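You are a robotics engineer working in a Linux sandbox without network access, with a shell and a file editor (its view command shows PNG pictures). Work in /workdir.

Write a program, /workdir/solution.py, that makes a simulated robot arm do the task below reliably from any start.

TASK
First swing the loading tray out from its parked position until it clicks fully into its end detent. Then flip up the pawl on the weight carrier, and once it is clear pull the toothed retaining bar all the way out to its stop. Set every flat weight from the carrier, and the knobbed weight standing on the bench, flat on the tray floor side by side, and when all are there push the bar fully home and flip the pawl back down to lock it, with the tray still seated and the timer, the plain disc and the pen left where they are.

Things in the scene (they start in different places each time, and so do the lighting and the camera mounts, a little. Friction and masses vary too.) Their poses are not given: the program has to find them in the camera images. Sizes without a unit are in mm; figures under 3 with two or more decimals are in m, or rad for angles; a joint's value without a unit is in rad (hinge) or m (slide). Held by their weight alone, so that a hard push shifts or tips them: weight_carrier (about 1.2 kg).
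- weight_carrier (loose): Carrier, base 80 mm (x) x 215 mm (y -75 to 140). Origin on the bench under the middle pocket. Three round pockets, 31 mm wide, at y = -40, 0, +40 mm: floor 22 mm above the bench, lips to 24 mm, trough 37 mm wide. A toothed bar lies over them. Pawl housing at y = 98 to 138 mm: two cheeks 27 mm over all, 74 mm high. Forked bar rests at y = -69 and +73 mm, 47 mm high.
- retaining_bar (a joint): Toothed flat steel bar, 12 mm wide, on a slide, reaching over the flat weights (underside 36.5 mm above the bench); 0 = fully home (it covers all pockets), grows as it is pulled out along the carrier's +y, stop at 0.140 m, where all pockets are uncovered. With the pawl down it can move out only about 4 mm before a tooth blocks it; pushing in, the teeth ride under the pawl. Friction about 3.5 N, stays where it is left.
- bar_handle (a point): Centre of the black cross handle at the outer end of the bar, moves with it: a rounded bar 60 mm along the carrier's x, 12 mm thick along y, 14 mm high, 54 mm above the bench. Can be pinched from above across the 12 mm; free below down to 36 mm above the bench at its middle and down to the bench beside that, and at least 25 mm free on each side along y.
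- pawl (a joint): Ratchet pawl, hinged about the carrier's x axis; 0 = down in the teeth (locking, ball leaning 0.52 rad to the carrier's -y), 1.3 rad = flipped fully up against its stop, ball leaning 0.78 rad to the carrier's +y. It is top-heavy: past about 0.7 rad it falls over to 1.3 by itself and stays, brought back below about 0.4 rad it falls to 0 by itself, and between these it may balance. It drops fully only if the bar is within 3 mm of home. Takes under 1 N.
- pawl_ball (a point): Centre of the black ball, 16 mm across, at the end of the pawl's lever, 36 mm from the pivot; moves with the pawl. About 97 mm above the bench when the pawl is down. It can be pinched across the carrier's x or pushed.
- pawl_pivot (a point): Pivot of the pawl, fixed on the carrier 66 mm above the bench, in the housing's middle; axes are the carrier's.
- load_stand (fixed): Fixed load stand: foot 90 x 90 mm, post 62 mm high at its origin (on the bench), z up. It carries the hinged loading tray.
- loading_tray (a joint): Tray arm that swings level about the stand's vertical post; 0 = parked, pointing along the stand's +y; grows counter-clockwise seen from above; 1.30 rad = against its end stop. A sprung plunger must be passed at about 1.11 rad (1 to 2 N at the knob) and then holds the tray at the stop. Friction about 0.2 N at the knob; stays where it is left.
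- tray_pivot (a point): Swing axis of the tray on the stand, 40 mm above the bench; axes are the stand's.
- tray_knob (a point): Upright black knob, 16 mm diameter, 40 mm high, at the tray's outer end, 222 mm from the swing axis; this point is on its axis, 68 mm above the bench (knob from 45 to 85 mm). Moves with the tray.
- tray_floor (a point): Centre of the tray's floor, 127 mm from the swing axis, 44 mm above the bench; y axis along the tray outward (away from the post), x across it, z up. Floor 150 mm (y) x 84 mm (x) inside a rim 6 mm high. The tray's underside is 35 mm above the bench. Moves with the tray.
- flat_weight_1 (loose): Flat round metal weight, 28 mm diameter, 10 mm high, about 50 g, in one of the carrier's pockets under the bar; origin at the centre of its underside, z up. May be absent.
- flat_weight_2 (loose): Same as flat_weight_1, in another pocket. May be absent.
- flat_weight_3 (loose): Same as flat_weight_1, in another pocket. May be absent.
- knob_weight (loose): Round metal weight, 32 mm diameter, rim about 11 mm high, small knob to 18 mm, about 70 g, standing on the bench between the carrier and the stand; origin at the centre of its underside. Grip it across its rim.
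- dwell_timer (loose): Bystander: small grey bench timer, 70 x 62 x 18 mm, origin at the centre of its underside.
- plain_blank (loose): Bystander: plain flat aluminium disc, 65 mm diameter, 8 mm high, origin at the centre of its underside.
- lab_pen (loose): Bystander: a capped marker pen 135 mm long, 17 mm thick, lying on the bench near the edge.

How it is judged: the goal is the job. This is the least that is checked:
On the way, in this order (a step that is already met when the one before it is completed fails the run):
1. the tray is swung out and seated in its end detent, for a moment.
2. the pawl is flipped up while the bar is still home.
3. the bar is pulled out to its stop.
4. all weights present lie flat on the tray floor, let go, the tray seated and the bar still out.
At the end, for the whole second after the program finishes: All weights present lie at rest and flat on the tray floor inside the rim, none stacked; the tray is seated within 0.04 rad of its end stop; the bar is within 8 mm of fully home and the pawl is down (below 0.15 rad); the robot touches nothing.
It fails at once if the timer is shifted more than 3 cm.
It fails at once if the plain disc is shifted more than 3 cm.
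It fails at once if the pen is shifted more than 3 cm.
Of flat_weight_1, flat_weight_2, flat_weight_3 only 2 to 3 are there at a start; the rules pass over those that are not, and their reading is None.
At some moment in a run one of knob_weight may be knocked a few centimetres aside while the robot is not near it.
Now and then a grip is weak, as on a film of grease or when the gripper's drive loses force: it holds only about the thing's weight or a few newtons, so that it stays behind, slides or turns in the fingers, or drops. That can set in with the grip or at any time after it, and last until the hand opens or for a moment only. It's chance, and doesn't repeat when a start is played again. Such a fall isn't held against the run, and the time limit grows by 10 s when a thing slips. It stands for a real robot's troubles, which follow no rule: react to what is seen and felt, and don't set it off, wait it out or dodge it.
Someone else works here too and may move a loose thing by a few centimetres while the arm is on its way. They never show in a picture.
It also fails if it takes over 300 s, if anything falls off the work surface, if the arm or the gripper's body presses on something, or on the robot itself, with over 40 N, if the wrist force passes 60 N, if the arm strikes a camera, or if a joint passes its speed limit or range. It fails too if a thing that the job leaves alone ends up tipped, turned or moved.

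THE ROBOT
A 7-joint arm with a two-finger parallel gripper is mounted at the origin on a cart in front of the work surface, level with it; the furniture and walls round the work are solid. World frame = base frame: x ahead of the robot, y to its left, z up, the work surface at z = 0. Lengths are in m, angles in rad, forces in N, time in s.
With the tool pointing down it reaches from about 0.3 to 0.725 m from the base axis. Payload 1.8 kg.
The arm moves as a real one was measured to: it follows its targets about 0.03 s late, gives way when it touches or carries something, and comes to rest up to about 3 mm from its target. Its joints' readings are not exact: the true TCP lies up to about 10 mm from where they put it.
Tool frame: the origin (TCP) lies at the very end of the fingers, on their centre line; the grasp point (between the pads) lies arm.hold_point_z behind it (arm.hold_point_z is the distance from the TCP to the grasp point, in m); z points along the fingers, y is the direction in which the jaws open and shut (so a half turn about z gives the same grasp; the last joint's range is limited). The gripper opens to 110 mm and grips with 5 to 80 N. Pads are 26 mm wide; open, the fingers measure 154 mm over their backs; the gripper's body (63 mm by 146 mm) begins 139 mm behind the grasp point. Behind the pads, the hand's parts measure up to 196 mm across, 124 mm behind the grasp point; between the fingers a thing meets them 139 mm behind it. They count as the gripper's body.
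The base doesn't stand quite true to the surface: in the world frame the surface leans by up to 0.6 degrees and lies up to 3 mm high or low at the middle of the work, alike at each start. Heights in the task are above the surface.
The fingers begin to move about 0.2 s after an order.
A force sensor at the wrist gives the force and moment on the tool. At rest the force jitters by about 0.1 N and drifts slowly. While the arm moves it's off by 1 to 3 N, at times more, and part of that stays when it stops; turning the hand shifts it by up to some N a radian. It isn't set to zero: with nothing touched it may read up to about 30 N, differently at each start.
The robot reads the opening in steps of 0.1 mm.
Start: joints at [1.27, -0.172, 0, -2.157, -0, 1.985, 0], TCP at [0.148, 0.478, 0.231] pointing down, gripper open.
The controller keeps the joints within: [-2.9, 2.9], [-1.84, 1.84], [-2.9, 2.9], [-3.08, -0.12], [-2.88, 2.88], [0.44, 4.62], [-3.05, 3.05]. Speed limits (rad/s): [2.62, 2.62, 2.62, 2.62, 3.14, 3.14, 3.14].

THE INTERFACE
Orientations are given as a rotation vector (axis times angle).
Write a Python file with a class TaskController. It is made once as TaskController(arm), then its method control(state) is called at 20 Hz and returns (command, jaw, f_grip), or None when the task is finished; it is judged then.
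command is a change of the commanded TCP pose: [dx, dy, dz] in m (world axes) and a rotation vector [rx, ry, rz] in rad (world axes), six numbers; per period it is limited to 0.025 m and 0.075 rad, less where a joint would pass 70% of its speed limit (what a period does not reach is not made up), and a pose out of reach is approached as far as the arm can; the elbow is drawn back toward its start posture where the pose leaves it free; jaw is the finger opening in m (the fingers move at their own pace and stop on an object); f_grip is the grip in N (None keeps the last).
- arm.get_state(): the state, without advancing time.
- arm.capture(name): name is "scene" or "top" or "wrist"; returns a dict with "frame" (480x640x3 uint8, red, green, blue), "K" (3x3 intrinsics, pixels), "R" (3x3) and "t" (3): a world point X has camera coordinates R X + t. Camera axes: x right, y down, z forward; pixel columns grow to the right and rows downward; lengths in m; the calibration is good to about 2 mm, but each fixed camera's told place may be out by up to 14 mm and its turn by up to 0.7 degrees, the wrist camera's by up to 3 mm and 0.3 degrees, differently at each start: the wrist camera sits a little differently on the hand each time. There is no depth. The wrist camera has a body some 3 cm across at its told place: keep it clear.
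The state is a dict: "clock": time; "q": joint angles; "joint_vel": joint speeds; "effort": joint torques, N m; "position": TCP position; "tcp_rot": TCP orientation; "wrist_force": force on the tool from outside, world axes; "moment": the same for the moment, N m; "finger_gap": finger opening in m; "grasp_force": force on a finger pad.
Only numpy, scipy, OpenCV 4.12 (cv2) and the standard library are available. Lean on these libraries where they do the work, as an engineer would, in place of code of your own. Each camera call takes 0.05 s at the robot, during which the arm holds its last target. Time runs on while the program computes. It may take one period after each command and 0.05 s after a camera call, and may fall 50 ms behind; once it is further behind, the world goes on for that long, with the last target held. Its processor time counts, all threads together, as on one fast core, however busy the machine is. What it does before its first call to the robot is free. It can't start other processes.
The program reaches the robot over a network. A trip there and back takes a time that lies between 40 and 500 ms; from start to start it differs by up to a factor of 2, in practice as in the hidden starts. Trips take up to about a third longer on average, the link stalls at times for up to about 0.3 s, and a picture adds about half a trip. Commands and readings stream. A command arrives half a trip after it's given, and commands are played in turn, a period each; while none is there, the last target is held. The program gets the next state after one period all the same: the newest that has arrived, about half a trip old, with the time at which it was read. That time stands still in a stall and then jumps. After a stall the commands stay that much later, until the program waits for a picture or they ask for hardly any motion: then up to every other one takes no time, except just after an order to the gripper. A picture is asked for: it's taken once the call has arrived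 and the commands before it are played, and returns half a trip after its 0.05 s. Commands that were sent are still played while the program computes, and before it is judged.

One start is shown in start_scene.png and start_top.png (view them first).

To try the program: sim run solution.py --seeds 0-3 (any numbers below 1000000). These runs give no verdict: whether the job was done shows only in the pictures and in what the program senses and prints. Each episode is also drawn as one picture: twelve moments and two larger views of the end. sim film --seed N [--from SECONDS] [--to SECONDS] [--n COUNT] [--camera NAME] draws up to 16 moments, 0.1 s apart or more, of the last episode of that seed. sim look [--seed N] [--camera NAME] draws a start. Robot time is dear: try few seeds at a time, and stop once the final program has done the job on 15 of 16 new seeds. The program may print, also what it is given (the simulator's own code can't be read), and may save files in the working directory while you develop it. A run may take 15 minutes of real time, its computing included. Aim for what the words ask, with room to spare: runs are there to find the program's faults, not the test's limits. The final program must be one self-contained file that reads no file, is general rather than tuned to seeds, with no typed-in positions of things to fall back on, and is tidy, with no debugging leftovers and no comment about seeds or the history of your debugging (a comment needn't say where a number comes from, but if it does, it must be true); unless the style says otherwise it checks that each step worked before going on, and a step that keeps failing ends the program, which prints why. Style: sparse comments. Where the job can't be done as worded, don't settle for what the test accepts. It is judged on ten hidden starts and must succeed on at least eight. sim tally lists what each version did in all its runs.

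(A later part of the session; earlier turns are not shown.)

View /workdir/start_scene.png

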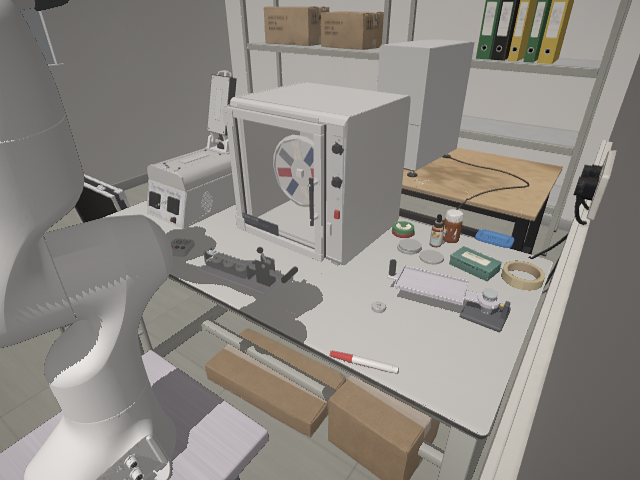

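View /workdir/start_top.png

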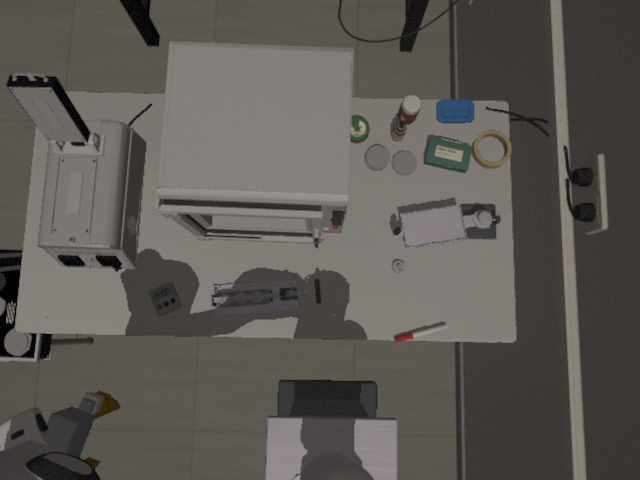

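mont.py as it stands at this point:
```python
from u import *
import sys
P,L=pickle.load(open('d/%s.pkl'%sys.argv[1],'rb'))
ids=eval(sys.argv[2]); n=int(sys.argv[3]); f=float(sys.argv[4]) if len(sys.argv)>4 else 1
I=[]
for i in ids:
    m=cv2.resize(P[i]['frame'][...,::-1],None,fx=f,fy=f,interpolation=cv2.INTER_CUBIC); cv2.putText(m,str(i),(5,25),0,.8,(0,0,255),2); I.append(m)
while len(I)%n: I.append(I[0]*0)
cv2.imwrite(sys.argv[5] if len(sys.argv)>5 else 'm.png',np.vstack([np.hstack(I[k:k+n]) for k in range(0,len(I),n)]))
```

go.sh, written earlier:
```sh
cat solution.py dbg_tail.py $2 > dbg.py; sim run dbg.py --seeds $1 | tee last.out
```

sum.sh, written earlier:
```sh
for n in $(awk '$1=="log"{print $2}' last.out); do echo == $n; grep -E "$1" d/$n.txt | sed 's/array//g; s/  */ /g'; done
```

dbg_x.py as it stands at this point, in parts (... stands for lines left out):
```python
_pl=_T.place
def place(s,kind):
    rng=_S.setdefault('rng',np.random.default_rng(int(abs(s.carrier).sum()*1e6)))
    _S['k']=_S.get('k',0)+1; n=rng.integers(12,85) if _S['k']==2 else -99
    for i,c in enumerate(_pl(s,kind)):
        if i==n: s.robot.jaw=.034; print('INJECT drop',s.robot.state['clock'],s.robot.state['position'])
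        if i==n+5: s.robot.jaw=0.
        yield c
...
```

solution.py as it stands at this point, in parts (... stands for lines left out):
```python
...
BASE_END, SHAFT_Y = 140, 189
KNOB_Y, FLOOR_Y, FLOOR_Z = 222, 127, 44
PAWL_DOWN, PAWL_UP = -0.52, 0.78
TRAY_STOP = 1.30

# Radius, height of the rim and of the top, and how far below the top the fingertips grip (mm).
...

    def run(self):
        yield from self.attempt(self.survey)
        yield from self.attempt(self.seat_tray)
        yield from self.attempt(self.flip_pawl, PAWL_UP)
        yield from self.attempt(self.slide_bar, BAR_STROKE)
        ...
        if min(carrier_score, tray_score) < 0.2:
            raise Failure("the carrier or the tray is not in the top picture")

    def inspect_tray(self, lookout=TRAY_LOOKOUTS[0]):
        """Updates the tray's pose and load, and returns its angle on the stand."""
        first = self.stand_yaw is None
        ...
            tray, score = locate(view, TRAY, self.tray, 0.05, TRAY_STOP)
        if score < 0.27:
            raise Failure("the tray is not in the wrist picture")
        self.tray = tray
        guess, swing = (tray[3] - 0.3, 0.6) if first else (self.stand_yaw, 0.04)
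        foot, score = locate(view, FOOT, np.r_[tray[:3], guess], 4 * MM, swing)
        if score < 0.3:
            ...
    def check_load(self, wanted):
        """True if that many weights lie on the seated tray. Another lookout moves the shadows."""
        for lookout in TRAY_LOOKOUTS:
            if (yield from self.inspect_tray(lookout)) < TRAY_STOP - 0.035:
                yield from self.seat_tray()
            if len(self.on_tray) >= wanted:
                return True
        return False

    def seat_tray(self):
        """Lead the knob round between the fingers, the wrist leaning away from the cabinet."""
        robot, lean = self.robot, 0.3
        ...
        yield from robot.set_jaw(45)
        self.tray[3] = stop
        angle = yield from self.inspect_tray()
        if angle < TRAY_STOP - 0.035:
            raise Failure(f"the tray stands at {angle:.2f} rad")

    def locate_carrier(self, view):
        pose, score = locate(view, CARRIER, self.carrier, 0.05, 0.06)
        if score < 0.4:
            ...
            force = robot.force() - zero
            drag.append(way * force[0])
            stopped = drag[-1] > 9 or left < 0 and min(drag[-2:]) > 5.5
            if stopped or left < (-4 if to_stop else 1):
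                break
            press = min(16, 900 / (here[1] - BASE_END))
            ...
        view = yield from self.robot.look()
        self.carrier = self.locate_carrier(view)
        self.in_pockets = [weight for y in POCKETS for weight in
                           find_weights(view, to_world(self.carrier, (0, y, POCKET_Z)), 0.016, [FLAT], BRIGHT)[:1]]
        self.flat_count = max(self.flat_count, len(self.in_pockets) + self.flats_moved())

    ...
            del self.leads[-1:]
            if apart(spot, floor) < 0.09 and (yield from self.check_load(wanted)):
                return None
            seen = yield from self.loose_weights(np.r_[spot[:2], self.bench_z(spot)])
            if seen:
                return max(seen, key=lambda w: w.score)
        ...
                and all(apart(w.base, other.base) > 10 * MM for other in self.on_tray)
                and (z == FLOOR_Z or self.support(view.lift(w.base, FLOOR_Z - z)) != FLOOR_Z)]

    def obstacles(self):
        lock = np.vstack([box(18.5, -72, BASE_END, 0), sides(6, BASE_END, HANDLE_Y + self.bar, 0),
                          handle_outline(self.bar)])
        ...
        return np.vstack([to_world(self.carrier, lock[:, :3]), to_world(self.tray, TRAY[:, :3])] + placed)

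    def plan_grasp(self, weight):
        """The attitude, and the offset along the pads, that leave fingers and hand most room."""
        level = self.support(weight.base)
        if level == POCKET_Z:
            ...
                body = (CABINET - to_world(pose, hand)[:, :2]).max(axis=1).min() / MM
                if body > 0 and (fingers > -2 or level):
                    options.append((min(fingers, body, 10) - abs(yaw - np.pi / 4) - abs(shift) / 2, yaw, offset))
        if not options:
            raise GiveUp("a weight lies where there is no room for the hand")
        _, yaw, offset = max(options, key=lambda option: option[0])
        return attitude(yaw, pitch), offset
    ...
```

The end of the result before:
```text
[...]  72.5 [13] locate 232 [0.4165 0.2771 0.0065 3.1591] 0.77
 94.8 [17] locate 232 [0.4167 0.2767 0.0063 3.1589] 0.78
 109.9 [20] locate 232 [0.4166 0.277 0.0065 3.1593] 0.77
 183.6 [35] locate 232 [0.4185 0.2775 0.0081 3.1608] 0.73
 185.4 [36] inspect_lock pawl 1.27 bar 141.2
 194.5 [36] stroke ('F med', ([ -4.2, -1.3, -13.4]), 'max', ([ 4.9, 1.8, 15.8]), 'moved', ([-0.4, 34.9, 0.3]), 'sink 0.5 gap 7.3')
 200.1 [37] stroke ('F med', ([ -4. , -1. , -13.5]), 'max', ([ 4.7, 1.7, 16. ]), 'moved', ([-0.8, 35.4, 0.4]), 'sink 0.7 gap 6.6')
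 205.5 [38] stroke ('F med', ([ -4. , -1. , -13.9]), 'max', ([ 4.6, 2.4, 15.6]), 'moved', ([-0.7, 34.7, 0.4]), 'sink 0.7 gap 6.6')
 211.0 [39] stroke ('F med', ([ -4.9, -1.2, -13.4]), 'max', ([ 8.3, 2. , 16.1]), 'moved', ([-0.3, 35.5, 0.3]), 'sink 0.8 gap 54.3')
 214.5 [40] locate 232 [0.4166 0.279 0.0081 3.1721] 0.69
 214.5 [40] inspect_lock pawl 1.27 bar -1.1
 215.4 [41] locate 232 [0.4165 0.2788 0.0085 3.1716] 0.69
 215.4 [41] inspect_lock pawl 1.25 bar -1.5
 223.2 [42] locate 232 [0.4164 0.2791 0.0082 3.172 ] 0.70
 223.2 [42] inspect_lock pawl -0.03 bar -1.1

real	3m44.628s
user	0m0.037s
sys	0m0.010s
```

```bash
cd /workdir; cp $(sim film --seed 9 --from 104.5 --to 108 --n 12 --camera scene | awk '{print $2}') m2.png; tail -42 d/r6924.txt | grep -v 'weights$' | cut -c1-170; python3 mont.py r6924 '[20]+list(range(-8,0))' 3
```

View /workdir/m.png

View /workdir/m2.png

```text
 121.9 [25] pick (0.028059000000000004, array([ 0.5058, -0.2009,  0.0091]))
 126.4 [25] lower (0.0531, array([ 0.5937, -0.2985,  0.0531]))
 129.1 [26] locate 204 [ 0.6862 -0.3364  0.0028  1.3864] 0.65
 129.1 [26] locate 120 [ 0.6851 -0.3352  0.0074  0.0765] 0.63
 129.1 [26] weights r16 [ 0.5965 -0.2991  0.0468] 0.82; r14 [ 0.5886 -0.3382  0.0468] 0.68; r14 [ 0.6424 -0.3552  0.0468] 0.32;
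 129.1 [26] inspect_tray ('1.310', [[-19.7, 95.6], [20.3, 95.0]])
 131.1 [27] weights r16 [ 0.6046 -0.3196  0.0031] 0.52;
 131.1 [27] weights r16 [ 0.6053 -0.3189  0.0111] 0.56;
 131.1 [27] weights r16 [ 0.6019 -0.3118  0.0251] 0.69;
 131.1 [27] weights r16 [ 0.5974 -0.3012  0.0471] 0.82;
 134.3 [29] locate 204 [ 0.6861 -0.3363  0.0036  1.3846] 0.66
 134.3 [29] locate 120 [ 0.6852 -0.3352  0.0074  0.0709] 0.63
 134.3 [29] weights r16 [ 0.5964 -0.2989  0.0476] 0.81; r14 [ 0.5888 -0.338   0.0476] 0.66; r14 [ 0.6425 -0.355   0.0476] 0.33;
 134.3 [29] inspect_tray ('1.314', [[20.1, 95.0], [-19.7, 95.4]])
 135.9 [30] locate 204 [ 0.686  -0.3367  0.0039  1.3847] 0.65
 135.9 [30] locate 120 [ 0.6872 -0.336   0.0049  0.0787] 0.58
 135.9 [30] weights r16 [ 0.5967 -0.2993  0.0479] 0.81; r14 [ 0.589  -0.3384  0.0479] 0.74; r16 [ 0.5009 -0.308   0.0479] 0.31;
 135.9 [30] inspect_tray ('1.306', [[20.2, 94.7], [-19.6, 95.0]])
 137.7 [31] locate 204 [ 0.6863 -0.3356  0.0019  1.3842] 0.65
 137.7 [31] locate 120 [ 0.6847 -0.3342  0.0096  0.0753] 0.67
 137.7 [31] weights r16 [ 0.5965 -0.2984  0.0459] 0.78; r14 [ 0.5889 -0.3366  0.0459] 0.67; r14 [ 0.6166 -0.3508  0.0459] 0.32;
 137.7 [31] inspect_tray ('1.309', [[19.9, 95.1], [-19.1, 95.5]])
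 139.5 [32] weights r16 [ 0.5956 -0.3455  0.0022] 0.80; r16 [ 0.6035 -0.3001  0.0022] 0.68; r16 [ 0.7089 -0.3444  0.0022] 0.53;
 139.5 [32] weights r16 [ 0.602  -0.3002  0.0102] 0.78; r16 [ 0.5945 -0.3445  0.0102] 0.78; r16 [ 0.7058 -0.3435  0.0102] 0.55;
 139.5 [32] weights r16 [ 0.6002 -0.3003  0.0242] 0.84; r16 [ 0.5918 -0.3421  0.0242] 0.75; r16 [ 0.7005 -0.3425  0.0242] 0.58;
 139.5 [32] weights r16 [ 0.5983 -0.3005  0.0462] 0.83; r14 [ 0.5909 -0.3402  0.0462] 0.80; r16 [ 0.6919 -0.3399  0.0462] 0.73;
```

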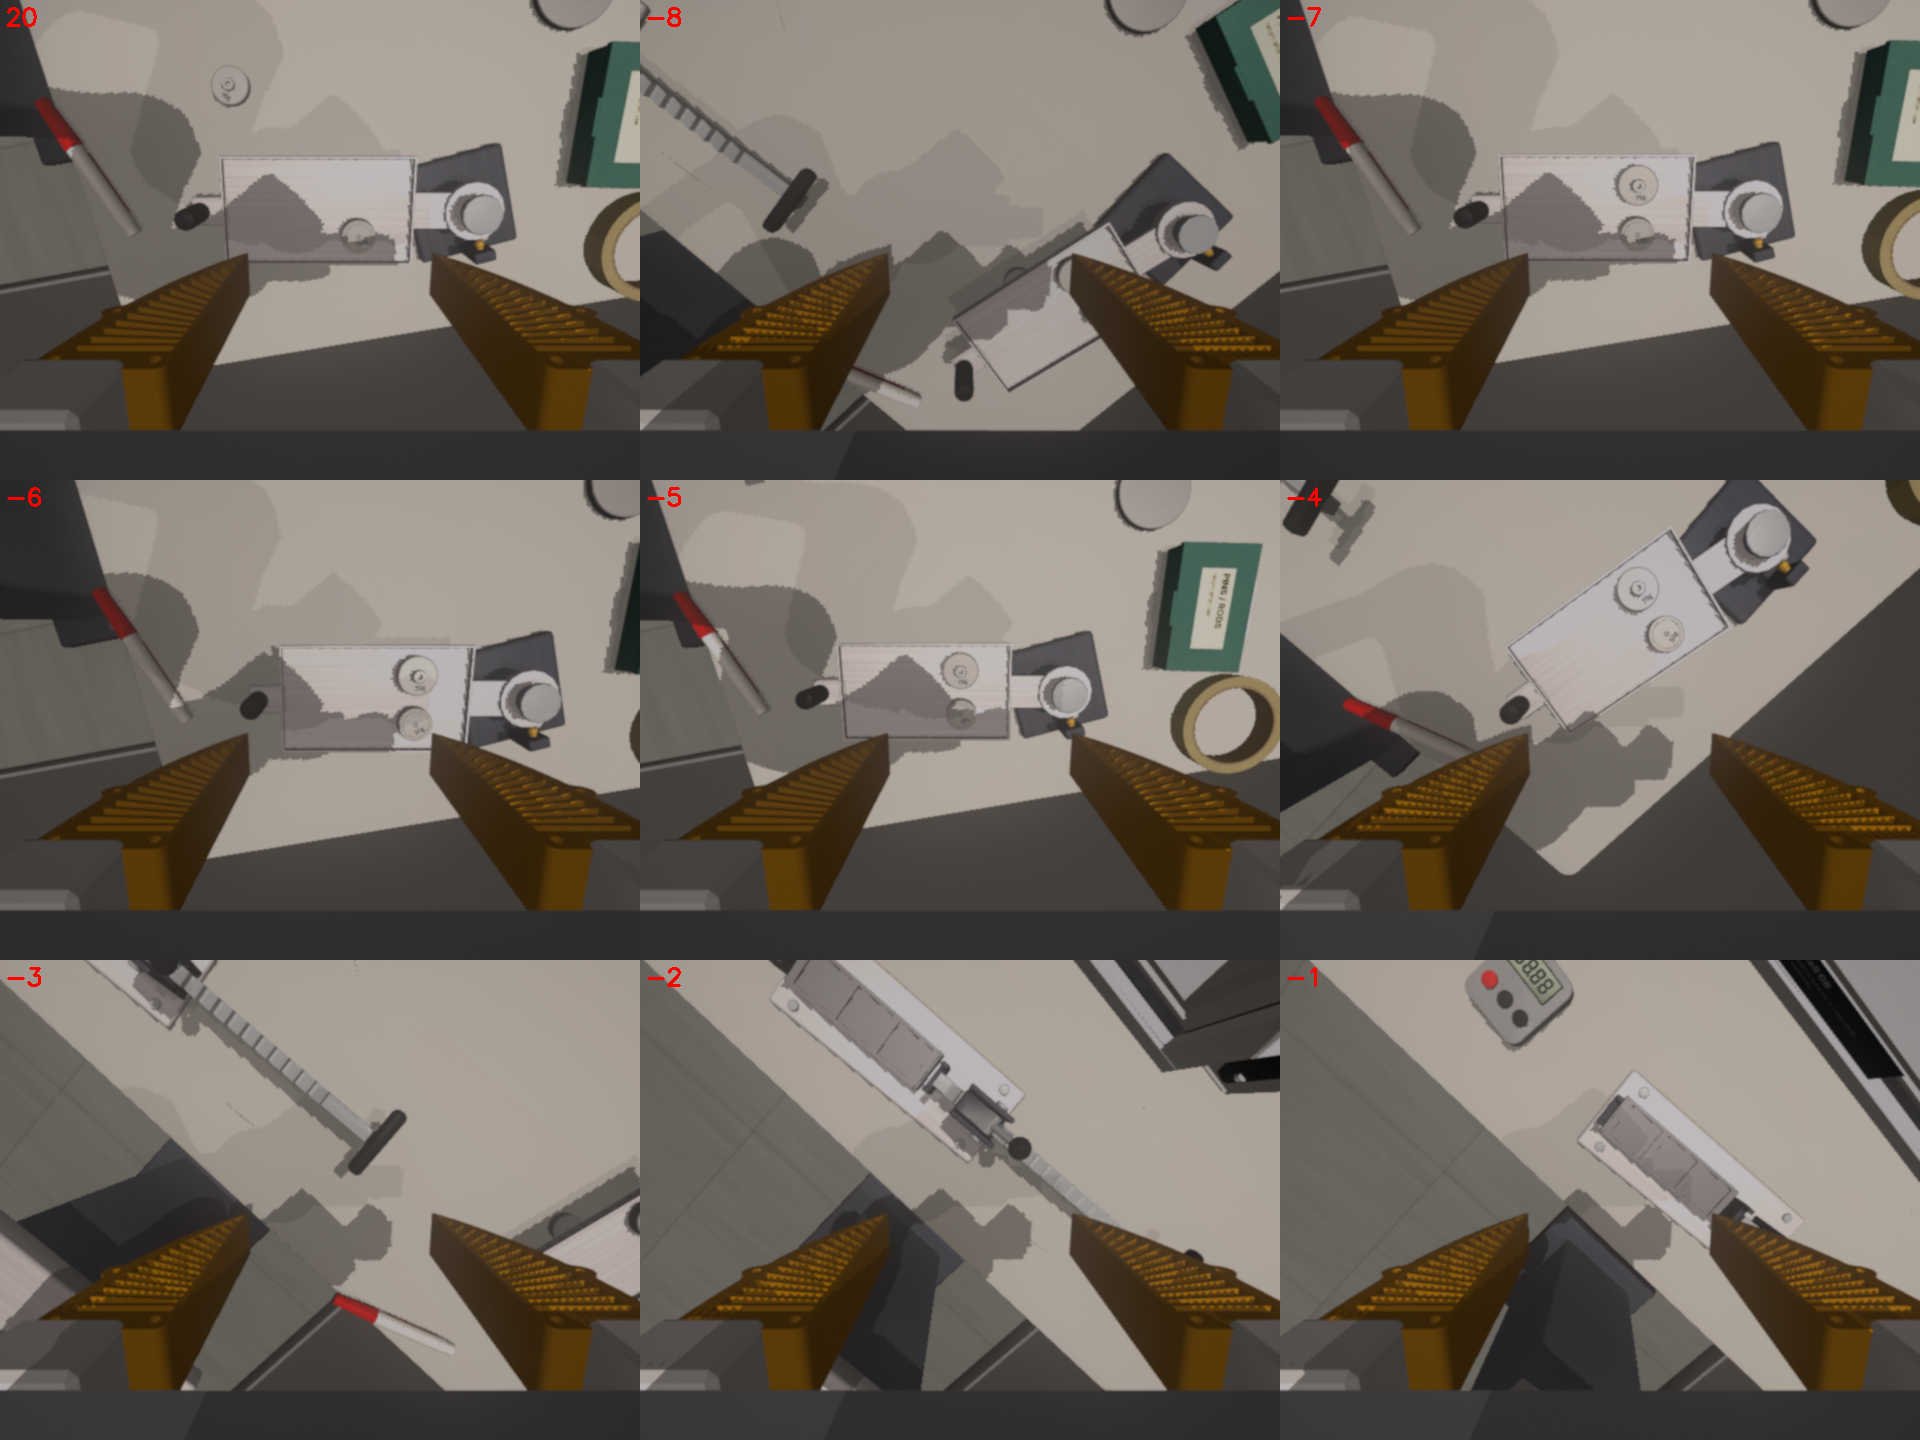

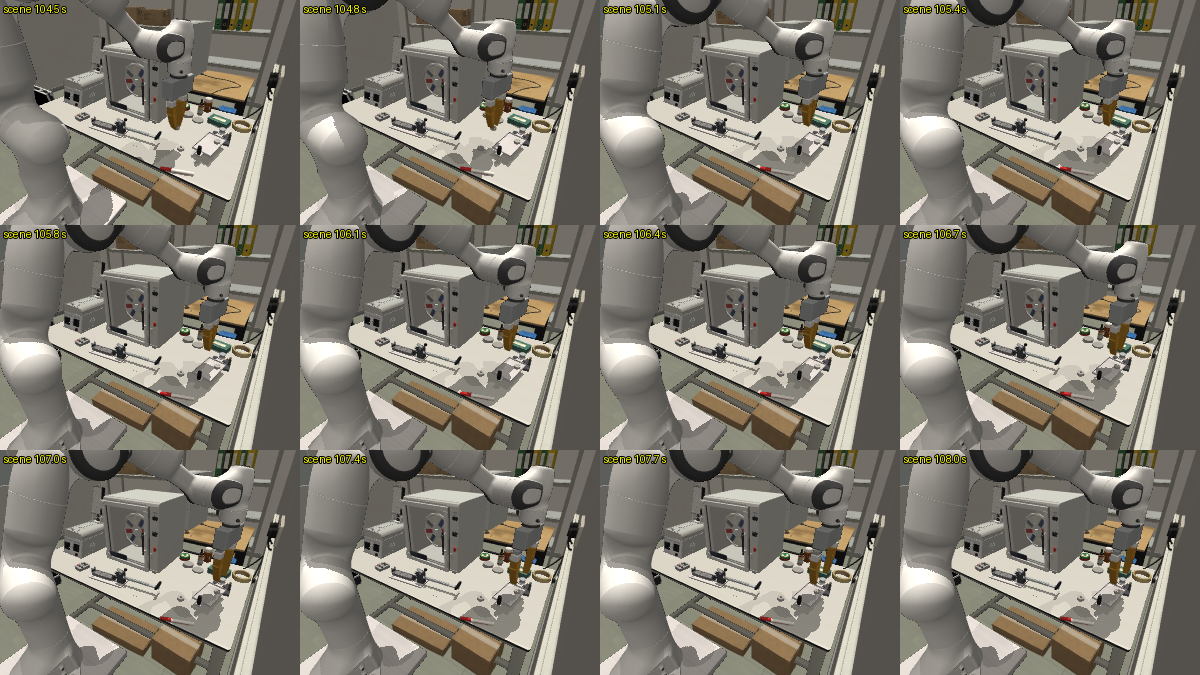

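```bash
cd /workdir; python3 - <<'E'
s=open('solution.py').read()
def R(a,b):
    global s
    assert a in s,a
    s=s.replace(a,b)
def B(a,b,new):
    global s
    i=s.index(a);j=s.index(b,i);s=s[:i]+new+s[j:]
B("    def seat_tray(","    def locate_carrier",'''    def swing_tray(self, goal):
        """Lead the knob round between the fingers, the wrist leaning away from the cabinet."""
        robot, seating = self.robot, goal == TRAY_STOP
        yield from self.inspect_tray((-70 if self.stand_yaw is None else -28, 110, TRAVEL_Z))

        def at_knob(yaw, z=66):
            return to_world(np.r_[self.tray[:3], yaw], (0, KNOB_Y, z)), attitude(yaw - np.pi / 2, 0.3)

        start = wrap(self.tray[3])
        end = start + wrap(self.stand_yaw + goal - start)
        near = max(start, end - 0.05) if seating else end
        yield from self.travel(*at_knob(start, 125), 45)
        yield from self.straddle(at_knob(start)[0], 33)
        yield from robot.set_jaw(20)
        yield from robot.follow(lambda u: at_knob(start + u * (near - start)), abs(near - start) / 0.5)
        if seating:
            zero = yield from robot.tare()
            yield from robot.follow(lambda u: at_knob(near + u * 0.14), 2.0,
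                                    lambda: (zero - robot.force())[1] > 4, smooth=False)
        yield from robot.set_jaw(45)
        self.set_tray(np.r_[self.tray[:3], end])
        angle = yield from self.inspect_tray()
        if angle < TRAY_SEATED if seating else angle > goal + 0.2:
            raise Failure(f"the tray stands at {angle:.2f} rad")

''')
R("self.attempt(self.seat_tray)","self.attempt(self.swing_tray, TRAY_STOP)");R("self.seat_tray()","self.swing_tray(TRAY_STOP)")
R("TRAY_STOP - 0.035","TRAY_SEATED");R("TRAY_STOP = 1.30","TRAY_STOP, TRAY_SEATED, TRAY_ASIDE = 1.30, 1.27, 0.45")
R("        self.tray = tray\n","        self.set_tray(tray)\n")
R("    def inspect_tray(",'''    def set_tray(self, pose):
        self.on_tray = [w._replace(base=to_world(pose, to_local(self.tray, w.base))) for w in self.on_tray]
        self.tray = pose

    def inspect_tray(''')
B("            seen = yield from self.loose_weights","    def obstacles",'''            if weight := (yield from self.loose_weight(spot)):
                return weight
        print("Looking for a weight under the tray")
        yield from self.swing_tray(TRAY_ASIDE)
        for spot in (floor + (0, 0.02, 0), floor + (0.04, 0.06, 0)):
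            if weight := (yield from self.loose_weight(spot)):
                return weight
        raise GiveUp("a weight is out of sight, or lies where there is no room for the hand")

    def loose_weight(self, spot):
        """The clearest weight round this spot that is not yet placed and can be gripped."""
        spot = np.r_[spot[:2], self.bench_z(spot)]
        lookout = spot + MM * np.array([-50, -50, TRAVEL_Z])
        if lookout[1] > CABINET[1] - 0.15:
            lookout[0] = min(lookout[0], CABINET[0] - 0.1)
        yield from self.travel(lookout, attitude(np.pi / 4), 110)
        view = yield from self.robot.look()
        kinds = (FLAT, KNOBBED) if self.flats_moved() < self.flat_count else (KNOBBED,)
        seen = []
        for z in (0, BASE_Z, POCKET_Z, FLOOR_Z):
            for weight in find_weights(view, spot + (0, 0, z * MM), 0.15, kinds):
                behind_tray = z < FLOOR_Z == self.support(view.lift(weight.base, FLOOR_Z - z))
                placed = any(apart(weight.base, w.base) < 10 * MM for w in self.on_tray)
                if self.support(weight.base) == z and not (behind_tray or placed) and self.plan_grasp(weight):
                    seen.append(weight)
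        return max(seen, key=lambda w: w.score, default=None)

''')
R('''        if not options:
            raise GiveUp("a weight lies where there is no room for the hand")''','''        if not options or not in_reach(weight.base):
            return None''')
R("that leave fingers and hand most room.","that leave most room; None if there is none.")
R('''[FLAT], BRIGHT)[:1]]''','''[FLAT], BRIGHT)[:1]]''')
R("> 5.5\n","> 5\n");R("(-4 if to_stop","(-3.5 if to_stop")
open('solution.py','w').write(s)
E
sed -i 's/n=rng.integers(12,85)/n=-99/; s/        if i==n: s.robot/        if _S["k"]==2 and n<0 and s.robot.state["position"][1]<-.168: n=i\n        if i==n: s.robot/' dbg_x.py; time sh go.sh 9,13 dbg_x.py; sh sum.sh 'inspect_tray|lower \(0' | cut -c1-150; cat solution.py
```

```text
seed 9: ran (247.76 s, 16.68 s of it while the program computed)
  peaks (forces smoothed over 0.04 s; joint_speed as a share of its limit): {'wrist_N': 16.72, 'joint_speed': 0.51}; upsets: ['knob_weight was moved 22 mm at 5.0 s', 'knob_weight knocked at 46.0 s']
  printed:
    INJECT drop 104.6833 [ 0.4824 -0.1709  0.1275]
    105 s, move_weight: the weight slipped out of the fingers
    Looking for a weight under the tray
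    Done: tray seated, 3 weights on it, bar home, pawl down
    log r6924
seed 13: ran (161.11 s, 12.62 s of it while the program computed)
  peaks (forces smoothed over 0.04 s; joint_speed as a share of its limit): {'wrist_N': 18.07, 'joint_speed': 0.45}; upsets: ['knob_weight was moved 32 mm at 4.9 s', 'knob_weight knocked at 55.0 s']
  printed:
    INJECT drop 106.05 [ 0.4759 -0.1686  0.1285]
    107 s, move_weight: the weight slipped out of the fingers
    124 s, move_weight: the fingers shut to 6 mm
    141 s, move_weight: the fingers shut to 6 mm
    159 s, move_weight: the fingers shut to 7 mm
    Stopped: move_weight: the fingers shut to 7 mm (4 tries)
    log r6946
seed 9 drawn, picture: /workdir/pics/film_23_9.png
seed 13 drawn, picture: /workdir/pics/film_23_13.png
2 run
== r6924
 6.7 [2] inspect_tray ('0.028', [])
 22.5 [3] inspect_tray ('1.310', [])
 76.2 [14] lower (0.041, ([0.4456, 0.2027, 0.041 ]))
 86.5 [15] lower (0.0533, ([ 0.5871, -0.3371, 0.0532]))
 89.3 [16] inspect_tray ('1.308', [[-19.6, 95.3]])
 98.0 [18] lower (0.0415, ([0.4417, 0.2411, 0.0414]))
 107.9 [20] inspect_tray ('1.309', [[-19.3, 95.5]])
 109.5 [21] inspect_tray ('1.290', [[-19.6, 95.2]])
 111.3 [22] inspect_tray ('1.308', [[-19.0, 95.5]])
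 118.6 [24] lower (0.0233, ([ 0.5048, -0.2016, 0.0231]))
 127.0 [25] lower (0.0521, ([ 0.5936, -0.2985, 0.0519]))
 129.8 [26] inspect_tray ('1.307', [[-19.8, 95.5], [20.7, 95.1]])
 134.9 [29] inspect_tray ('1.306', [[20.6, 95.1], [-19.8, 95.3]])
 136.4 [30] inspect_tray ('1.295', [[20.7, 94.6], [-19.6, 95.1]])
 138.1 [31] inspect_tray ('1.305', [[20.9, 95.0], [-19.0, 95.5]])
 149.8 [36] inspect_tray ('1.308', [[20.8, 95.0], [-19.4, 95.2]])
 163.3 [37] inspect_tray ('0.437', [[20.6, 94.9], [-20.4, 94.8]])
 170.9 [39] lower (0.0156, ([ 0.5774, -0.2989, 0.0154]))
 178.9 [40] lower (0.0532, ([ 0.5917, -0.2118, 0.0532]))
 181.7 [41] inspect_tray ('0.431', [[20.5, 95.0], [-19.4, 94.9], [-20.3, 156.2]])
 182.9 [42] inspect_tray ('0.438', [[20.6, 95.2], [-20.3, 156.2], [-19.0, 95.3]])
 197.5 [43] inspect_tray ('1.307', [[20.4, 95.0], [-18.4, 155.4], [-20.0, 95.1]])
 245.8 [52] inspect_tray ('1.306', [[20.6, 94.9], [-18.1, 155.2], [-19.7, 95.2]])
== r6946
 7.2 [2] inspect_tray ('0.012', [])
 23.6 [3] inspect_tray ('1.303', [])
 77.4 [14] lower (0.0413, ([0.44 , 0.2309, 0.0413]))
 87.8 [15] lower (0.0531, ([ 0.5578, -0.3235, 0.0531]))
 90.5 [16] inspect_tray ('1.306', [[-18.8, 97.5]])
 99.2 [18] lower (0.0418, ([0.4385, 0.2691, 0.0418]))
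 109.0 [20] inspect_tray ('1.303', [[-18.8, 97.7]])
 110.5 [21] inspect_tray ('1.299', [[-18.6, 97.1]])
 112.3 [22] inspect_tray ('1.304', [[-19.0, 96.7]])
 119.6 [24] lower (0.0238, ([ 0.5692, -0.2277, 0.0236]))
 122.7 [25] lower (0.0152, ([ 0.5697, -0.228 , 0.015 ]))
 126.6 [26] inspect_tray ('1.306', [[-18.0, 97.4]])
 128.1 [27] inspect_tray ('1.302', [[-18.5, 97.1]])
 130.0 [28] inspect_tray ('1.307', [[-19.1, 97.0]])
 137.3 [30] lower (0.0239, ([ 0.573 , -0.2295, 0.0236]))
 140.0 [31] lower (0.0152, ([ 0.5729, -0.229 , 0.015 ]))
 143.9 [32] inspect_tray ('1.304', [[-18.6, 97.3]])
 145.5 [33] inspect_tray ('1.295', [[-18.4, 97.2]])
 147.4 [34] inspect_tray ('1.298', [[-19.2, 96.7]])
 154.6 [36] lower (0.024, ([ 0.5761, -0.2312, 0.0239]))
 157.4 [37] lower (0.0151, ([ 0.5759, -0.2303, 0.0149]))
"""Swing out the tray, unlock the carrier, move the weights to the tray, lock the carrier."""
from collections import namedtuple

import cv2
import numpy as np
from scipy.ndimage import uniform_filter1d
from scipy.optimize import minimize
from scipy.spatial.transform import Rotation

cv2.setNumThreads(1)

MM = 1e-3
DT = 0.05

# Part dimensions, in mm in the part's own frame.
POCKETS, POCKET_Z, BASE_Z = (-40, 0, 40), 22, 8
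PAWL_Y, PAWL_Z, PAWL_LEVER = 129.5, 66, 36
HANDLE_Y, HANDLE_Z, BAR_STROKE = 194, 54, 140
BASE_END, SHAFT_Y = 140, 189
KNOB_Y, FLOOR_Y, FLOOR_Z = 222, 127, 44
PAWL_DOWN, PAWL_UP = -0.52, 0.78
TRAY_STOP, TRAY_SEATED, TRAY_ASIDE = 1.30, 1.27, 0.45

# Radius, height of the rim and of the top, and how far below the top the fingertips grip (mm).
Kind = namedtuple("Kind", "radius rim top depth")
FLAT, KNOBBED = Kind(14, 10, 10, 6.5), Kind(16, 11, 18, 15)
Weight = namedtuple("Weight", "kind base score")

TRAVEL_Z = 135
TRAY_LOOKOUTS = (-28, 115, TRAVEL_Z), (-20, 160, TRAVEL_Z), (-20, 85, TRAVEL_Z + 35)
SPEED, CARRY_SPEED = 0.37, 0.27
TRIES = 4
TIME_LIMIT = 300
# Corners of the gripper's body and the camera: along the tool's x, across it, above the TCP (mm).
HAND = np.array([(32, 80, 145), (32, -80, 145), (-32, -80, 145), (92, 0, 220)])
# Keep-out zone for the fixed cabinet: everything beyond this x and y (m).
CABINET = np.array([0.555, -0.025])


class Failure(Exception):
    """A step went wrong and may be tried again."""


class GiveUp(Exception):
    """A step keeps going wrong."""


def wrap(angle, period=2 * np.pi):
    return (angle + period / 2) % period - period / 2


def turn(angle):
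    return Rotation.from_euler("z", angle).as_matrix()


def to_world(pose, local):
    """A pose is (x, y, z, yaw) in m and rad; local points are in mm."""
    return pose[:3] + MM * np.asarray(local, float) @ turn(pose[3]).T


def to_local(pose, point):
    return (point - pose[:3]) @ turn(pose[3]) / MM


def apart(a, b):
    return np.linalg.norm(np.asarray(a)[..., :2] - np.asarray(b)[..., :2], axis=-1)


def in_reach(point):
    return point[0] > 0.3 and np.hypot(*point[:2]) < 0.76 and (point[:2] < CABINET).any()


# An outline has one row per edge point: x, y, z (mm), outward normal angle, polarity.
DARK, BRIGHT, EITHER = 1, -1, 0


def line(a, b, z, polarity=EITHER, step=5):
    a, b = np.array(a, float), np.array(b, float)
    n = max(1, round(np.linalg.norm(b - a) / step))
    xy = a + (np.arange(n)[:, None] + 0.5) / n * (b - a)
    return np.c_[xy, np.tile([z, np.arctan2(a[0] - b[0], b[1] - a[1]), polarity], (n, 1))]


def box(half_x, y0, y1, z, polarity=EITHER, step=5):
    corners = [(-half_x, y0), (half_x, y0), (half_x, y1), (-half_x, y1)]
    return np.vstack([line(corners[i - 1], corners[i], z, polarity, step) for i in range(4)])


def sides(half_x, y0, y1, z, polarity=EITHER, step=5):
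    return np.vstack([line((half_x, y0), (half_x, y1), z, polarity, step),
                      line((-half_x, y1), (-half_x, y0), z, polarity, step)])


def ring(x, y, z, radius, polarity=EITHER, n=24):
    a = np.arange(n) * 2 * np.pi / n
    return np.c_[x + radius * np.cos(a), y + radius * np.sin(a), np.full(n, z), a, np.full(n, polarity)]


def ball_outline(lean):
    return ring(0, PAWL_Y + PAWL_LEVER * np.sin(lean), PAWL_Z + PAWL_LEVER * np.cos(lean), 8, DARK)


def handle_outline(travel):
    y = HANDLE_Y + travel
    return box(30, y - 6, y + 6, HANDLE_Z, DARK, 4)


CARRIER = np.vstack([box(39, -74, 140, 8), box(18.5, -64, 66, 24), sides(13.5, 98, 138, 74)]
                    + [ring(x, y, 9, 4.7, n=8) for x in (-30.5, 30.5) for y in (-55, 124)])
LOCKED_CARRIER = np.vstack([CARRIER, ball_outline(PAWL_DOWN), handle_outline(0)])
HOUSING = CARRIER[CARRIER[:, 1] > 60]
KNOB = np.vstack([ring(0, 0, z, 8, DARK) for z in (46, 83)])
TRAY = np.vstack([box(44, 50, 204, 50), sides(15, 24, 48, 46, BRIGHT), ring(0, 0, 46, 24, BRIGHT),
                  ring(0, 0, 62, 16), KNOB + (0, KNOB_Y, 0, 0, 0)])
FOOT = box(45, -45, 45, 8, DARK, 3)


def finger_mask(frame):
    hsv = cv2.cvtColor(frame, cv2.COLOR_RGB2HSV)
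    return cv2.morphologyEx(cv2.inRange(hsv, (10, 150, 20), (30, 255, 255)), cv2.MORPH_OPEN, np.ones((3, 3)))


class View:
    """A calibrated picture in which outlines are matched by edge direction, not by brightness."""

    def __init__(self, shot, hidden=None):
        self.frame, self.K, self.R, self.t = (shot[k] for k in ("frame", "K", "R", "t"))
        self.eye = -self.R.T @ self.t
        grey = cv2.GaussianBlur(self.frame.astype(np.float32).mean(axis=2), (0, 0), 0.6)
        self.log = np.log(grey + 20)
        gx, gy = (cv2.Scharr(self.log, cv2.CV_32F, i, 1 - i, scale=1 / 32) for i in (1, 0))
        # Averaging at double the angle merges the two flanks of a thin line into one edge.
        a, b = (cv2.GaussianBlur(m, (0, 0), 0.9) for m in (gx * gx - gy * gy, 2 * gx * gy))
        scale = (np.sqrt(cv2.dilate(np.hypot(a, b), np.ones((3, 3)))) + 0.006) ** 2
        self.edges = np.dstack([a / scale, b / scale, gx, gy])
        if hidden is not None:
            self.edges[hidden] = 0

    def project(self, points):
        p = (points @ self.R.T + self.t) @ self.K.T
        return (p[..., :2] / p[..., 2:]).astype(np.float32)

    def backproject(self, pixels, z):
        rays = np.c_[pixels, np.ones(len(pixels))] @ np.linalg.inv(self.K @ self.R).T
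        return self.eye + rays * (z - self.eye[2]) / rays[:, 2:]

    def lift(self, point, height):
        """The point on the same line of sight that is higher by height (mm)."""
        ray = self.eye - point
        return point + ray * height * MM / ray[2]

    def gradient(self, points):
        """Edge strength and world direction at a 2-D array of points, as complex numbers."""
        pixels = self.project(points)
        sample = cv2.remap(self.edges, pixels, None, cv2.INTER_CUBIC).view(np.complex64)
        edge = np.sqrt(sample[..., 0])
        edge *= np.sign((edge * sample[..., 1].conj()).real)
        g = np.dstack([edge.real, edge.imag])
        gx, gy = (((self.project(points + d) - pixels) * g).sum(-1) for d in MM * np.eye(3)[:2])
        return (gx + 1j * gy) * abs(edge) / (np.hypot(gx, gy) + 1e-9)

    @staticmethod
    def agreement(gradient, normal, polarity):
        strength = np.abs(gradient)
        cos = (gradient * np.exp(-1j * normal)).real / (strength + 1e-9)
        cos2 = cos * cos
        return strength * np.where(polarity == EITHER, (cos2 * cos2 * cos2 - 0.3) / 0.7, polarity * cos * cos2)

    def score(self, outline, pose):
        g = self.gradient(to_world(pose, outline[:, :3])[None])[0]
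        return self.agreement(g, outline[:, 3] + pose[3], outline[:, 4]).mean()

    def score_maps(self, outline, centre, half, angles, cell):
        """Scores over a grid of origins round the centre, one map per angle, and that grid."""
        nx, ny = (np.broadcast_to(half, 2) / cell).astype(int)
        pad = int(np.hypot(*outline[:, :2].T).max() * MM / cell) + 2
        ix, iy = np.mgrid[-nx - pad:nx + pad + 1, -ny - pad:ny + pad + 1]
        grid = centre[:3] + cell * np.dstack([ix, iy, 0 * ix])
        layers = {z: self.gradient(grid + [0, 0, z * MM]) for z in set(outline[:, 2])}
        sector, cache = np.pi / 12, {}
        maps = np.zeros((len(angles), 2 * nx + 1, 2 * ny + 1), np.float32)
        for total, angle in zip(maps, angles):
            cells = np.rint(outline[:, :3] @ turn(angle).T * MM / cell).astype(int) + pad
            for (i, j, _), (z, normal, polarity) in zip(cells, outline[:, 2:]):
                key = z, round((normal + angle) / sector) % (24 if polarity else 12), polarity
                if key not in cache:
                    cache[key] = self.agreement(layers[z], key[1] * sector, polarity).astype(np.float32)
                total += cache[key][i:i + 2 * nx + 1, j:j + 2 * ny + 1]
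        return maps / len(outline), grid[pad:-pad, pad:-pad]

    def search(self, outline, centre, half, angles, cell):
        maps, grid = self.score_maps(outline, centre, half, angles, cell)
        k, i, j = np.unravel_index(maps.argmax(), maps.shape)
        return np.r_[grid[i, j], angles[k]]


def refine(view, outline, pose, free=(0, 1, 2, 3)):
    steps = np.diag([MM, MM, 3 * MM, 0.01])[list(free)]
    start = np.vstack([np.zeros(len(free)), np.eye(len(free))])
    fit = minimize(lambda u: -view.score(outline, pose + u @ steps), start[0],
                   method="Nelder-Mead", options={"initial_simplex": start, "xatol": 0.05, "fatol": 1e-3})
    return pose + fit.x @ steps, -fit.fun


def locate(view, outline, guess, half, swing, free=(0, 1, 2, 3)):
    """The best pose within half (m) and swing (rad) of the guess, and its score."""
    angles = guess[3] + np.arange(-swing, swing + 0.01, 0.02)
    heights = (-6 * MM, 0, 6 * MM) if 2 in free else (0,)
    starts = [view.search(outline, guess + (0, 0, dz, 0), half, angles, 1.5 * MM) for dz in heights]
    return max((refine(view, outline, pose, free) for pose in starts), key=lambda fit: fit[1])


def find_by_black_part(view, outline, part, lengths):
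    """The pose of an outline anywhere in reach whose black part (mm) has about the given length."""
    black = cv2.morphologyEx(view.log, cv2.MORPH_BLACKHAT, np.ones((15, 15)))
    contours = [c for level in (0.4, 0.7) for c in
                cv2.findContours(np.uint8(black > level), cv2.RETR_LIST, cv2.CHAIN_APPROX_NONE)[0]]
    centred = outline - (part[0], part[1], 0, 0, 0)
    # Any long parallel edges fit the sides, so each group of edges must agree by itself.
    along = abs(np.sin(outline[:, 3])) < 0.3
    far = apart(outline, part) > 190
    groups = along, ~along, far, outline[:, 4] != EITHER
    fits, tried = [(None, 0)], []
    for contour in contours:
        rim = view.backproject(contour[:, 0], part[2] * MM)
        centre, size, _ = cv2.minAreaRect(np.float32(rim[:, :2] / MM))
        centre = np.r_[centre, 0] * MM
        sized = lengths[0] < max(size) < lengths[1] and 5 < min(size) < 30
        if sized and in_reach(centre) and all(apart(centre, c) > 4 * MM for c in tried):
            tried.append(centre)
            pose = view.search(centred[::3], centre, 0.012, np.arange(0, 2 * np.pi, 0.025), 2 * MM)
            pose, _ = refine(view, centred, pose, (0, 1, 3))
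            score = np.prod([max(view.score(centred[rows], pose), 0) for rows in groups]) ** (1 / len(groups))
            fits.append((np.r_[to_world(pose, (-part[0], -part[1], 0)), pose[3]], score))
    return max(fits, key=lambda fit: fit[1])


def find_weights(view, centre, half, kinds=(FLAT, KNOBBED), polarity=EITHER, least=0.42):
    """Weights lying flat at the centre's height, best first."""
    found = []
    for kind in kinds:
        outline = ring(0, 0, kind.rim, kind.radius, polarity, 48)
        (scores,), grid = view.score_maps(outline, centre, half, [0], MM)
        peaks = (scores == cv2.dilate(scores, np.ones((15, 15)))) & (scores > least - 0.1)
        for point in grid[peaks]:
            pose, score = refine(view, outline, np.r_[point, 0], (0, 1))
            found.append(Weight(kind, pose[:3], score))
    kept = []
    for weight in sorted(found, key=lambda w: -w.score):
        if weight.score > least and all(apart(weight.base, w.base) > 22 * MM for w in kept):
< truncated lines 318-654 >
...self):
        """Updates the carrier's pose, the pawl's lean and the bar's travel."""
        angles = attitude(self.carrier[3] - np.pi)
        yield from self.travel(to_world(self.carrier, (40, 110, TRAVEL_Z)), angles, 110)
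        view = yield from self.robot.look()
        self.carrier = self.locate_carrier(view)
        score, lean = max((view.score(ball_outline(a) + (x, 0, 0, 0, 0), self.carrier), a)
                          for a in np.arange(-0.7, 1.0, 0.025) for x in range(-4, 5))
        if score < 0.25:
            raise Failure("the pawl's ball is not in the wrist picture")
        self.pawl, self.bar = lean, bar_travel(view, self.carrier)
        if self.bar_home is None:
            self.bar_home = np.clip(self.bar, -1, 0.5)
        if self.bar > 6:
            yield from self.travel(to_world(self.carrier, (40, HANDLE_Y + self.bar, TRAVEL_Z)), angles)
            self.bar = bar_travel((yield from self.robot.look()), self.carrier)

    def flip_pawl(self, lean):
        """Push the ball along its arc, past its balance, with the inside of one finger."""
        robot, opening, way = self.robot, 80, np.sign(lean)
        yield from self.inspect_lock()
        if self.bar > self.bar_home + (6 if lean == PAWL_UP else 1.6):
            yield from self.slide_bar(0)
        first, last = self.pawl, lean - way * 0.3
        angles = attitude(self.carrier[3] - np.pi)

        def at_ball(angle, clearance=0):
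            y = PAWL_Y + PAWL_LEVER * np.sin(angle) + way * (opening / 2 - 8 - clearance)
            return to_world(self.carrier, (0, y, PAWL_Z + PAWL_LEVER * np.cos(angle) - 6))

        if way * (last - first) > 0:
            yield from self.travel(at_ball(first, 8) + (0, 0, 38 * MM), angles, opening)
            yield from self.straddle(at_ball(first, 8), 24)
            zero = yield from robot.tare()
            yield from robot.move(at_ball(first), None, 0.03)
            yield from robot.follow(lambda u: (at_ball(first + u * (last - first)), angles), 1.5,
                                    lambda: way * (zero - robot.force())[1] > 4, smooth=False)
            yield from robot.rest()
            yield from self.inspect_lock()
        if way * (lean - self.pawl) > (0.2 if lean == PAWL_UP else 0.1):
            raise Failure(f"the pawl stands at {self.pawl - PAWL_DOWN:.2f} rad")

    def slide_bar(self, goal):
        """Feed the bar hand over hand, close to the housing, where it can be pressed down on."""
        robot = self.robot
        yield from self.inspect_lock()
        if goal and self.pawl < PAWL_UP - 0.25:
            yield from self.flip_pawl(PAWL_UP)
        stages = np.linspace(np.clip(self.bar, 0, BAR_STROKE), goal, 2 + int(abs(goal - self.bar) / self.stride))
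        for index, (first, last) in enumerate(zip(stages, stages[1:])):
            by_handle = min(first, last) < 22
            y = HANDLE_Y + first if by_handle else SHAFT_Y + max(0, first - last)
            point = to_world(self.carrier, (0, y, 31))
            if index == 0:
                roll = np.clip((CABINET[0] - 0.095 - point[0]) / 0.14, -0.15, 0)
                angles = attitude(self.carrier[3] - np.pi / 2, roll=roll)
                yield from self.travel(point + (0, 0, 94 * MM), angles, 74)
                yield from self.straddle(point, 38)
            yield from robot.move(point)
            yield from self.stroke(1 if goal else -1, abs(last - first), last == goal)
            if last == goal:
                break
            view = yield from robot.look()
            pose, score = locate(view, np.vstack([HOUSING, ball_outline(self.pawl)]), self.carrier, 0.045, 0, (0, 1))
            if score > 0.25 and apart(pose, self.carrier) > 9 * MM:
                self.carrier, self.stride = pose, 22
                raise Failure("the carrier slid along with the bar")
        yield from self.inspect_lock()
        if (goal - self.bar if goal else self.bar - self.bar_home) > 1.4:
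            raise Failure(f"the bar stands {self.bar:.0f} mm out")

    def stroke(self, way, length, to_stop):
        """The bar drags more than the carrier's weight holds, so press down, short of tipping it."""
        robot = self.robot
        zero = yield from robot.tare()
        gap = yield from robot.set_jaw(0, 35.0)
        start = to_local(self.carrier, robot.state["position"])
        aim = to_local(self.carrier, robot.target)
        trouble = None if 3 < gap < 16 or 48 < gap < 64 else f"the fingers shut to {gap:.0f} mm"
        drag = []
        while not trouble:
            here = to_local(self.carrier, robot.state["position"])
            left = length - way * (here[1] - start[1])
            force = robot.force() - zero
            drag.append(way * force[0])
            stopped = drag[-1] > 9 or left < 0 and min(drag[-2:]) > 5
            if stopped or left < (-3.5 if to_stop else 1):
                break
            press = min(16, 900 / (here[1] - BASE_END))
            tipping = here[2] < start[2] - 2
            aim[2] -= np.clip(0.06 * (press + force[2]), -0.6, -0.1 if tipping else 0.6)
            aim[0] -= 0.06 * (force[1] - robot.attitude[2] * force[2])
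            if len(drag) > 12:
                aim[1] += way * np.clip(0.12 * left, 0.4, 1.6)
            if len(drag) > 120:
                trouble = "the bar does not move"
            yield robot.command(to_world(self.carrier, aim), robot.attitude)
            while not robot.fresh:
                yield np.zeros(6)
        yield from robot.pause(0.2)
        start[1] = to_local(self.carrier, robot.state["position"])[1]
        yield from robot.move(to_world(self.carrier, start))
        yield from robot.set_jaw(74)
        if trouble:
            raise Failure(trouble)

    def inspect_pockets(self, lookout=50):
        yield from self.travel(to_world(self.carrier, (0, lookout, 125)), attitude(self.carrier[3] - np.pi / 2), 74)
        view = yield from self.robot.look()
        self.carrier = self.locate_carrier(view)
        self.in_pockets = [weight for y in POCKETS for weight in
                           find_weights(view, to_world(self.carrier, (0, y, POCKET_Z)), 0.016, [FLAT], BRIGHT)[:1]]
        self.flat_count = max(self.flat_count, len(self.in_pockets) + self.flats_moved())

    def flats_moved(self):
        return sum(weight.kind == FLAT for weight in self.on_tray)

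    def count_weights(self):
        yield from self.inspect_pockets(100)
        if self.flat_count < 2:
            yield from self.inspect_pockets()
        if self.flat_count < 2:
            raise Failure(f"only {self.flat_count} flat weights are seen in the carrier")

    def move_weight(self, wanted):
        """Bring the number of weights on the tray up to wanted."""
        if self.in_pockets:
            yield from self.inspect_pockets()
        weight = self.in_pockets.pop() if self.in_pockets else (yield from self.search_bench(wanted))
        if weight:
            self.leads.append(weight.base)
            yield from self.pick(weight)
            yield from self.place(weight.kind)
            if not (yield from self.check_load(wanted)):
                raise Failure("the weight is not seen flat on the tray")
            self.leads.pop()

    def support(self, point):
        """Height in mm of what a weight at this place would lie on."""
        x, y, _ = to_local(self.tray, point)
        if abs(x) < 46 and abs(y - FLOOR_Y) < 79:
            return FLOOR_Z
        if np.hypot(x, y) < 60:
            return None
        x, y, _ = to_local(self.carrier, point)
        if abs(x) < 20 and -80 < y < 140:
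            return POCKET_Z if abs(y) < 66 else None
        return BASE_Z if abs(x) < 42 and -77 < y < 142 else 0

    def search_bench(self, wanted):
        """A weight that is still to be moved, or None if it turns out to lie on the tray."""
        between = (2 * to_world(self.carrier, (0, HANDLE_Y + BAR_STROKE, 0)) + self.tray[:3]) / 3
        floor = to_world(self.tray, (0, FLOOR_Y, 0))
        sweep = [between, between + (0.06, 0, 0), floor] + [to_world(self.carrier, (0, y, 0)) for y in (300, 120, -60)]
        for spot in self.leads[::-1] + sweep:
            del self.leads[-1:]
            if apart(spot, floor) < 0.09 and (yield from self.check_load(wanted)):
                return None
            if weight := (yield from self.loose_weight(spot)):
                return weight
        print("Looking for a weight under the tray")
        yield from self.swing_tray(TRAY_ASIDE)
        for spot in (floor + (0, 0.02, 0), floor + (0.04, 0.06, 0)):
            if weight := (yield from self.loose_weight(spot)):
                return weight
        raise GiveUp("a weight is out of sight, or lies where there is no room for the hand")

    def loose_weight(self, spot):
        """The clearest weight round this spot that is not yet placed and can be gripped."""
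        spot = np.r_[spot[:2], self.bench_z(spot)]
        lookout = spot + MM * np.array([-50, -50, TRAVEL_Z])
        if lookout[1] > CABINET[1] - 0.15:
            lookout[0] = min(lookout[0], CABINET[0] - 0.1)
        yield from self.travel(lookout, attitude(np.pi / 4), 110)
        view = yield from self.robot.look()
        kinds = (FLAT, KNOBBED) if self.flats_moved() < self.flat_count else (KNOBBED,)
        seen = []
        for z in (0, BASE_Z, POCKET_Z, FLOOR_Z):
            for weight in find_weights(view, spot + (0, 0, z * MM), 0.15, kinds):
                behind_tray = z < FLOOR_Z == self.support(view.lift(weight.base, FLOOR_Z - z))
                placed = any(apart(weight.base, w.base) < 10 * MM for w in self.on_tray)
                if self.support(weight.base) == z and not (behind_tray or placed) and self.plan_grasp(weight):
                    seen.append(weight)
        return max(seen, key=lambda w: w.score, default=None)

    def obstacles(self):
        lock = np.vstack([box(18.5, -72, BASE_END, 0), sides(6, BASE_END, HANDLE_Y + self.bar, 0),
                          handle_outline(self.bar)])
        placed = [w.base + MM * ring(0, 0, 0, w.kind.radius)[:, :3] for w in self.on_tray]
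        return np.vstack([to_world(self.carrier, lock[:, :3]), to_world(self.tray, TRAY[:, :3])] + placed)

    def plan_grasp(self, weight):
        """The attitude, and the offset along the pads, that leave most room; None if there is none."""
        level = self.support(weight.base)
        if level == POCKET_Z:
            return attitude(self.carrier[3] - np.pi / 2), np.zeros(3)
        obstacles = self.obstacles()
        pitch = -0.2 if (weight.base[:2] > CABINET - (0.09, 0.19)).all() else 0
        hand = HAND + np.outer(HAND[:, 2], (pitch, 0, 0))
        options = []
        for yaw in np.arange(-3, 9) * np.pi / 12:
            for shift in (0, -7, 7):
                offset = turn(yaw) @ (shift * MM, 0, 0)
                pose = np.r_[weight.base + offset, yaw]
                fingers = (abs(to_local(pose, obstacles)[:, :2]) - (14, weight.kind.radius + 27)).max(axis=1).min()
                body = (CABINET - to_world(pose, hand)[:, :2]).max(axis=1).min() / MM
                if body > 0 and (fingers > -2 or level):
                    options.append((min(fingers, body, 10) - abs(yaw - np.pi / 4) - abs(shift) / 2, yaw, offset))
        if not options or not in_reach(weight.base):
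            return None
        _, yaw, offset = max(options, key=lambda option: option[0])
        return attitude(yaw, pitch), offset

    def aim(self, weight, half):
        view = yield from self.robot.look()
        seen = find_weights(view, weight.base, half, [weight.kind], least=0.35)
        if not seen:
            raise Failure("the weight is no longer under the hand")
        return min(seen, key=lambda w: apart(w.base, weight.base))

    def pick(self, weight):
        """Feel for the weight's top with the fingers shut, then grip its rim."""
        robot, kind = self.robot, weight.kind
        angles, offset = self.plan_grasp(weight)
        on_bench = self.support(weight.base) == 0

        def over(height):
            return weight.base + offset + (0, 0, (kind.top + height) * MM)

        yield from self.travel(over(50), angles, 2 * kind.radius + 24)
        weight = yield from self.aim(weight, 0.018)
        yield from robot.set_jaw(0)
        yield from robot.move(over(18))
        top = yield from robot.lower(over(-18)[2], 0.015, 2.5)
        if top is None:
            raise Failure("the weight's top is not felt")
        weight = weight._replace(base=np.r_[weight.base[:2], top - kind.top * MM])
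        yield from robot.move(over(4))
        yield from robot.set_jaw(2 * kind.radius + 14)
        weight = yield from self.aim(weight, 0.01)
        yield from robot.move(over(2))
        yield from robot.trim()
        floor = yield from robot.lower(over(-kind.depth)[2], 0.02, 3.0)
        if floor is not None:
            yield from robot.rise(floor + MM)
        gap = yield from robot.set_jaw(0)
        if not -9 < gap - 2 * kind.radius < 5:
            yield from robot.set_jaw(2 * kind.radius + 14)
            raise Failure(f"the fingers shut to {gap:.0f} mm")
        if on_bench:
            yield from self.draw_clear(weight)

    def draw_clear(self, weight):
        """Slide a held weight out from under the edge of the tray or the bar."""
        nearest = min(self.obstacles(), key=lambda point: apart(point, weight.base))
        distance, needed = apart(nearest, weight.base), (weight.kind.radius + 8) * MM
        if distance < needed:
            away = (weight.base - nearest)[:2] * (needed / distance - 1)
            yield from self.robot.move(self.robot.target + np.r_[away, 4 * MM])

    def free_spot(self):
        """The first clear one of four places on the tray, or else the clearest place."""
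        taken = np.array([to_local(self.tray, w.base)[:2] for w in self.on_tray]).reshape(-1, 2)

        def room(spot):
            return (abs(taken - spot) - (32, 50)).max(axis=1).min(initial=np.inf)

        places = [(x, FLOOR_Y + y) for y in (-30, 30) for x in (-19, 19)]
        anywhere = [(x, FLOOR_Y + y) for x in (-21, 0, 21) for y in range(-40, 41, 4)]
        return next((spot for spot in places if room(spot) > 0), max(anywhere, key=room))

    def place(self, kind):
        robot = self.robot

        def dropped():
            return robot.state["finger_gap"] < kind.radius * MM

        down = to_world(self.tray, (*self.free_spot(), FLOOR_Z + kind.top - kind.depth))
        angles = attitude(self.tray[3], robot.attitude[1])
        lost = yield from self.travel(down + (0, 0, 15 * MM), angles, speed=CARRY_SPEED, until=dropped)
        self.leads[-1] = np.array(robot.state["position"])
        if lost:
            raise Failure("the weight slipped out of the fingers")
        yield from robot.trim()
        yield from robot.lower(down[2] - 14 * MM, 0.015, 2.5)
        yield from robot.set_jaw(2 * kind.radius + 8)
        yield from robot.rise(down[2] + 20 * MM)

real	4m8.637s
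user	0m0.036s
sys	0m0.014s
```

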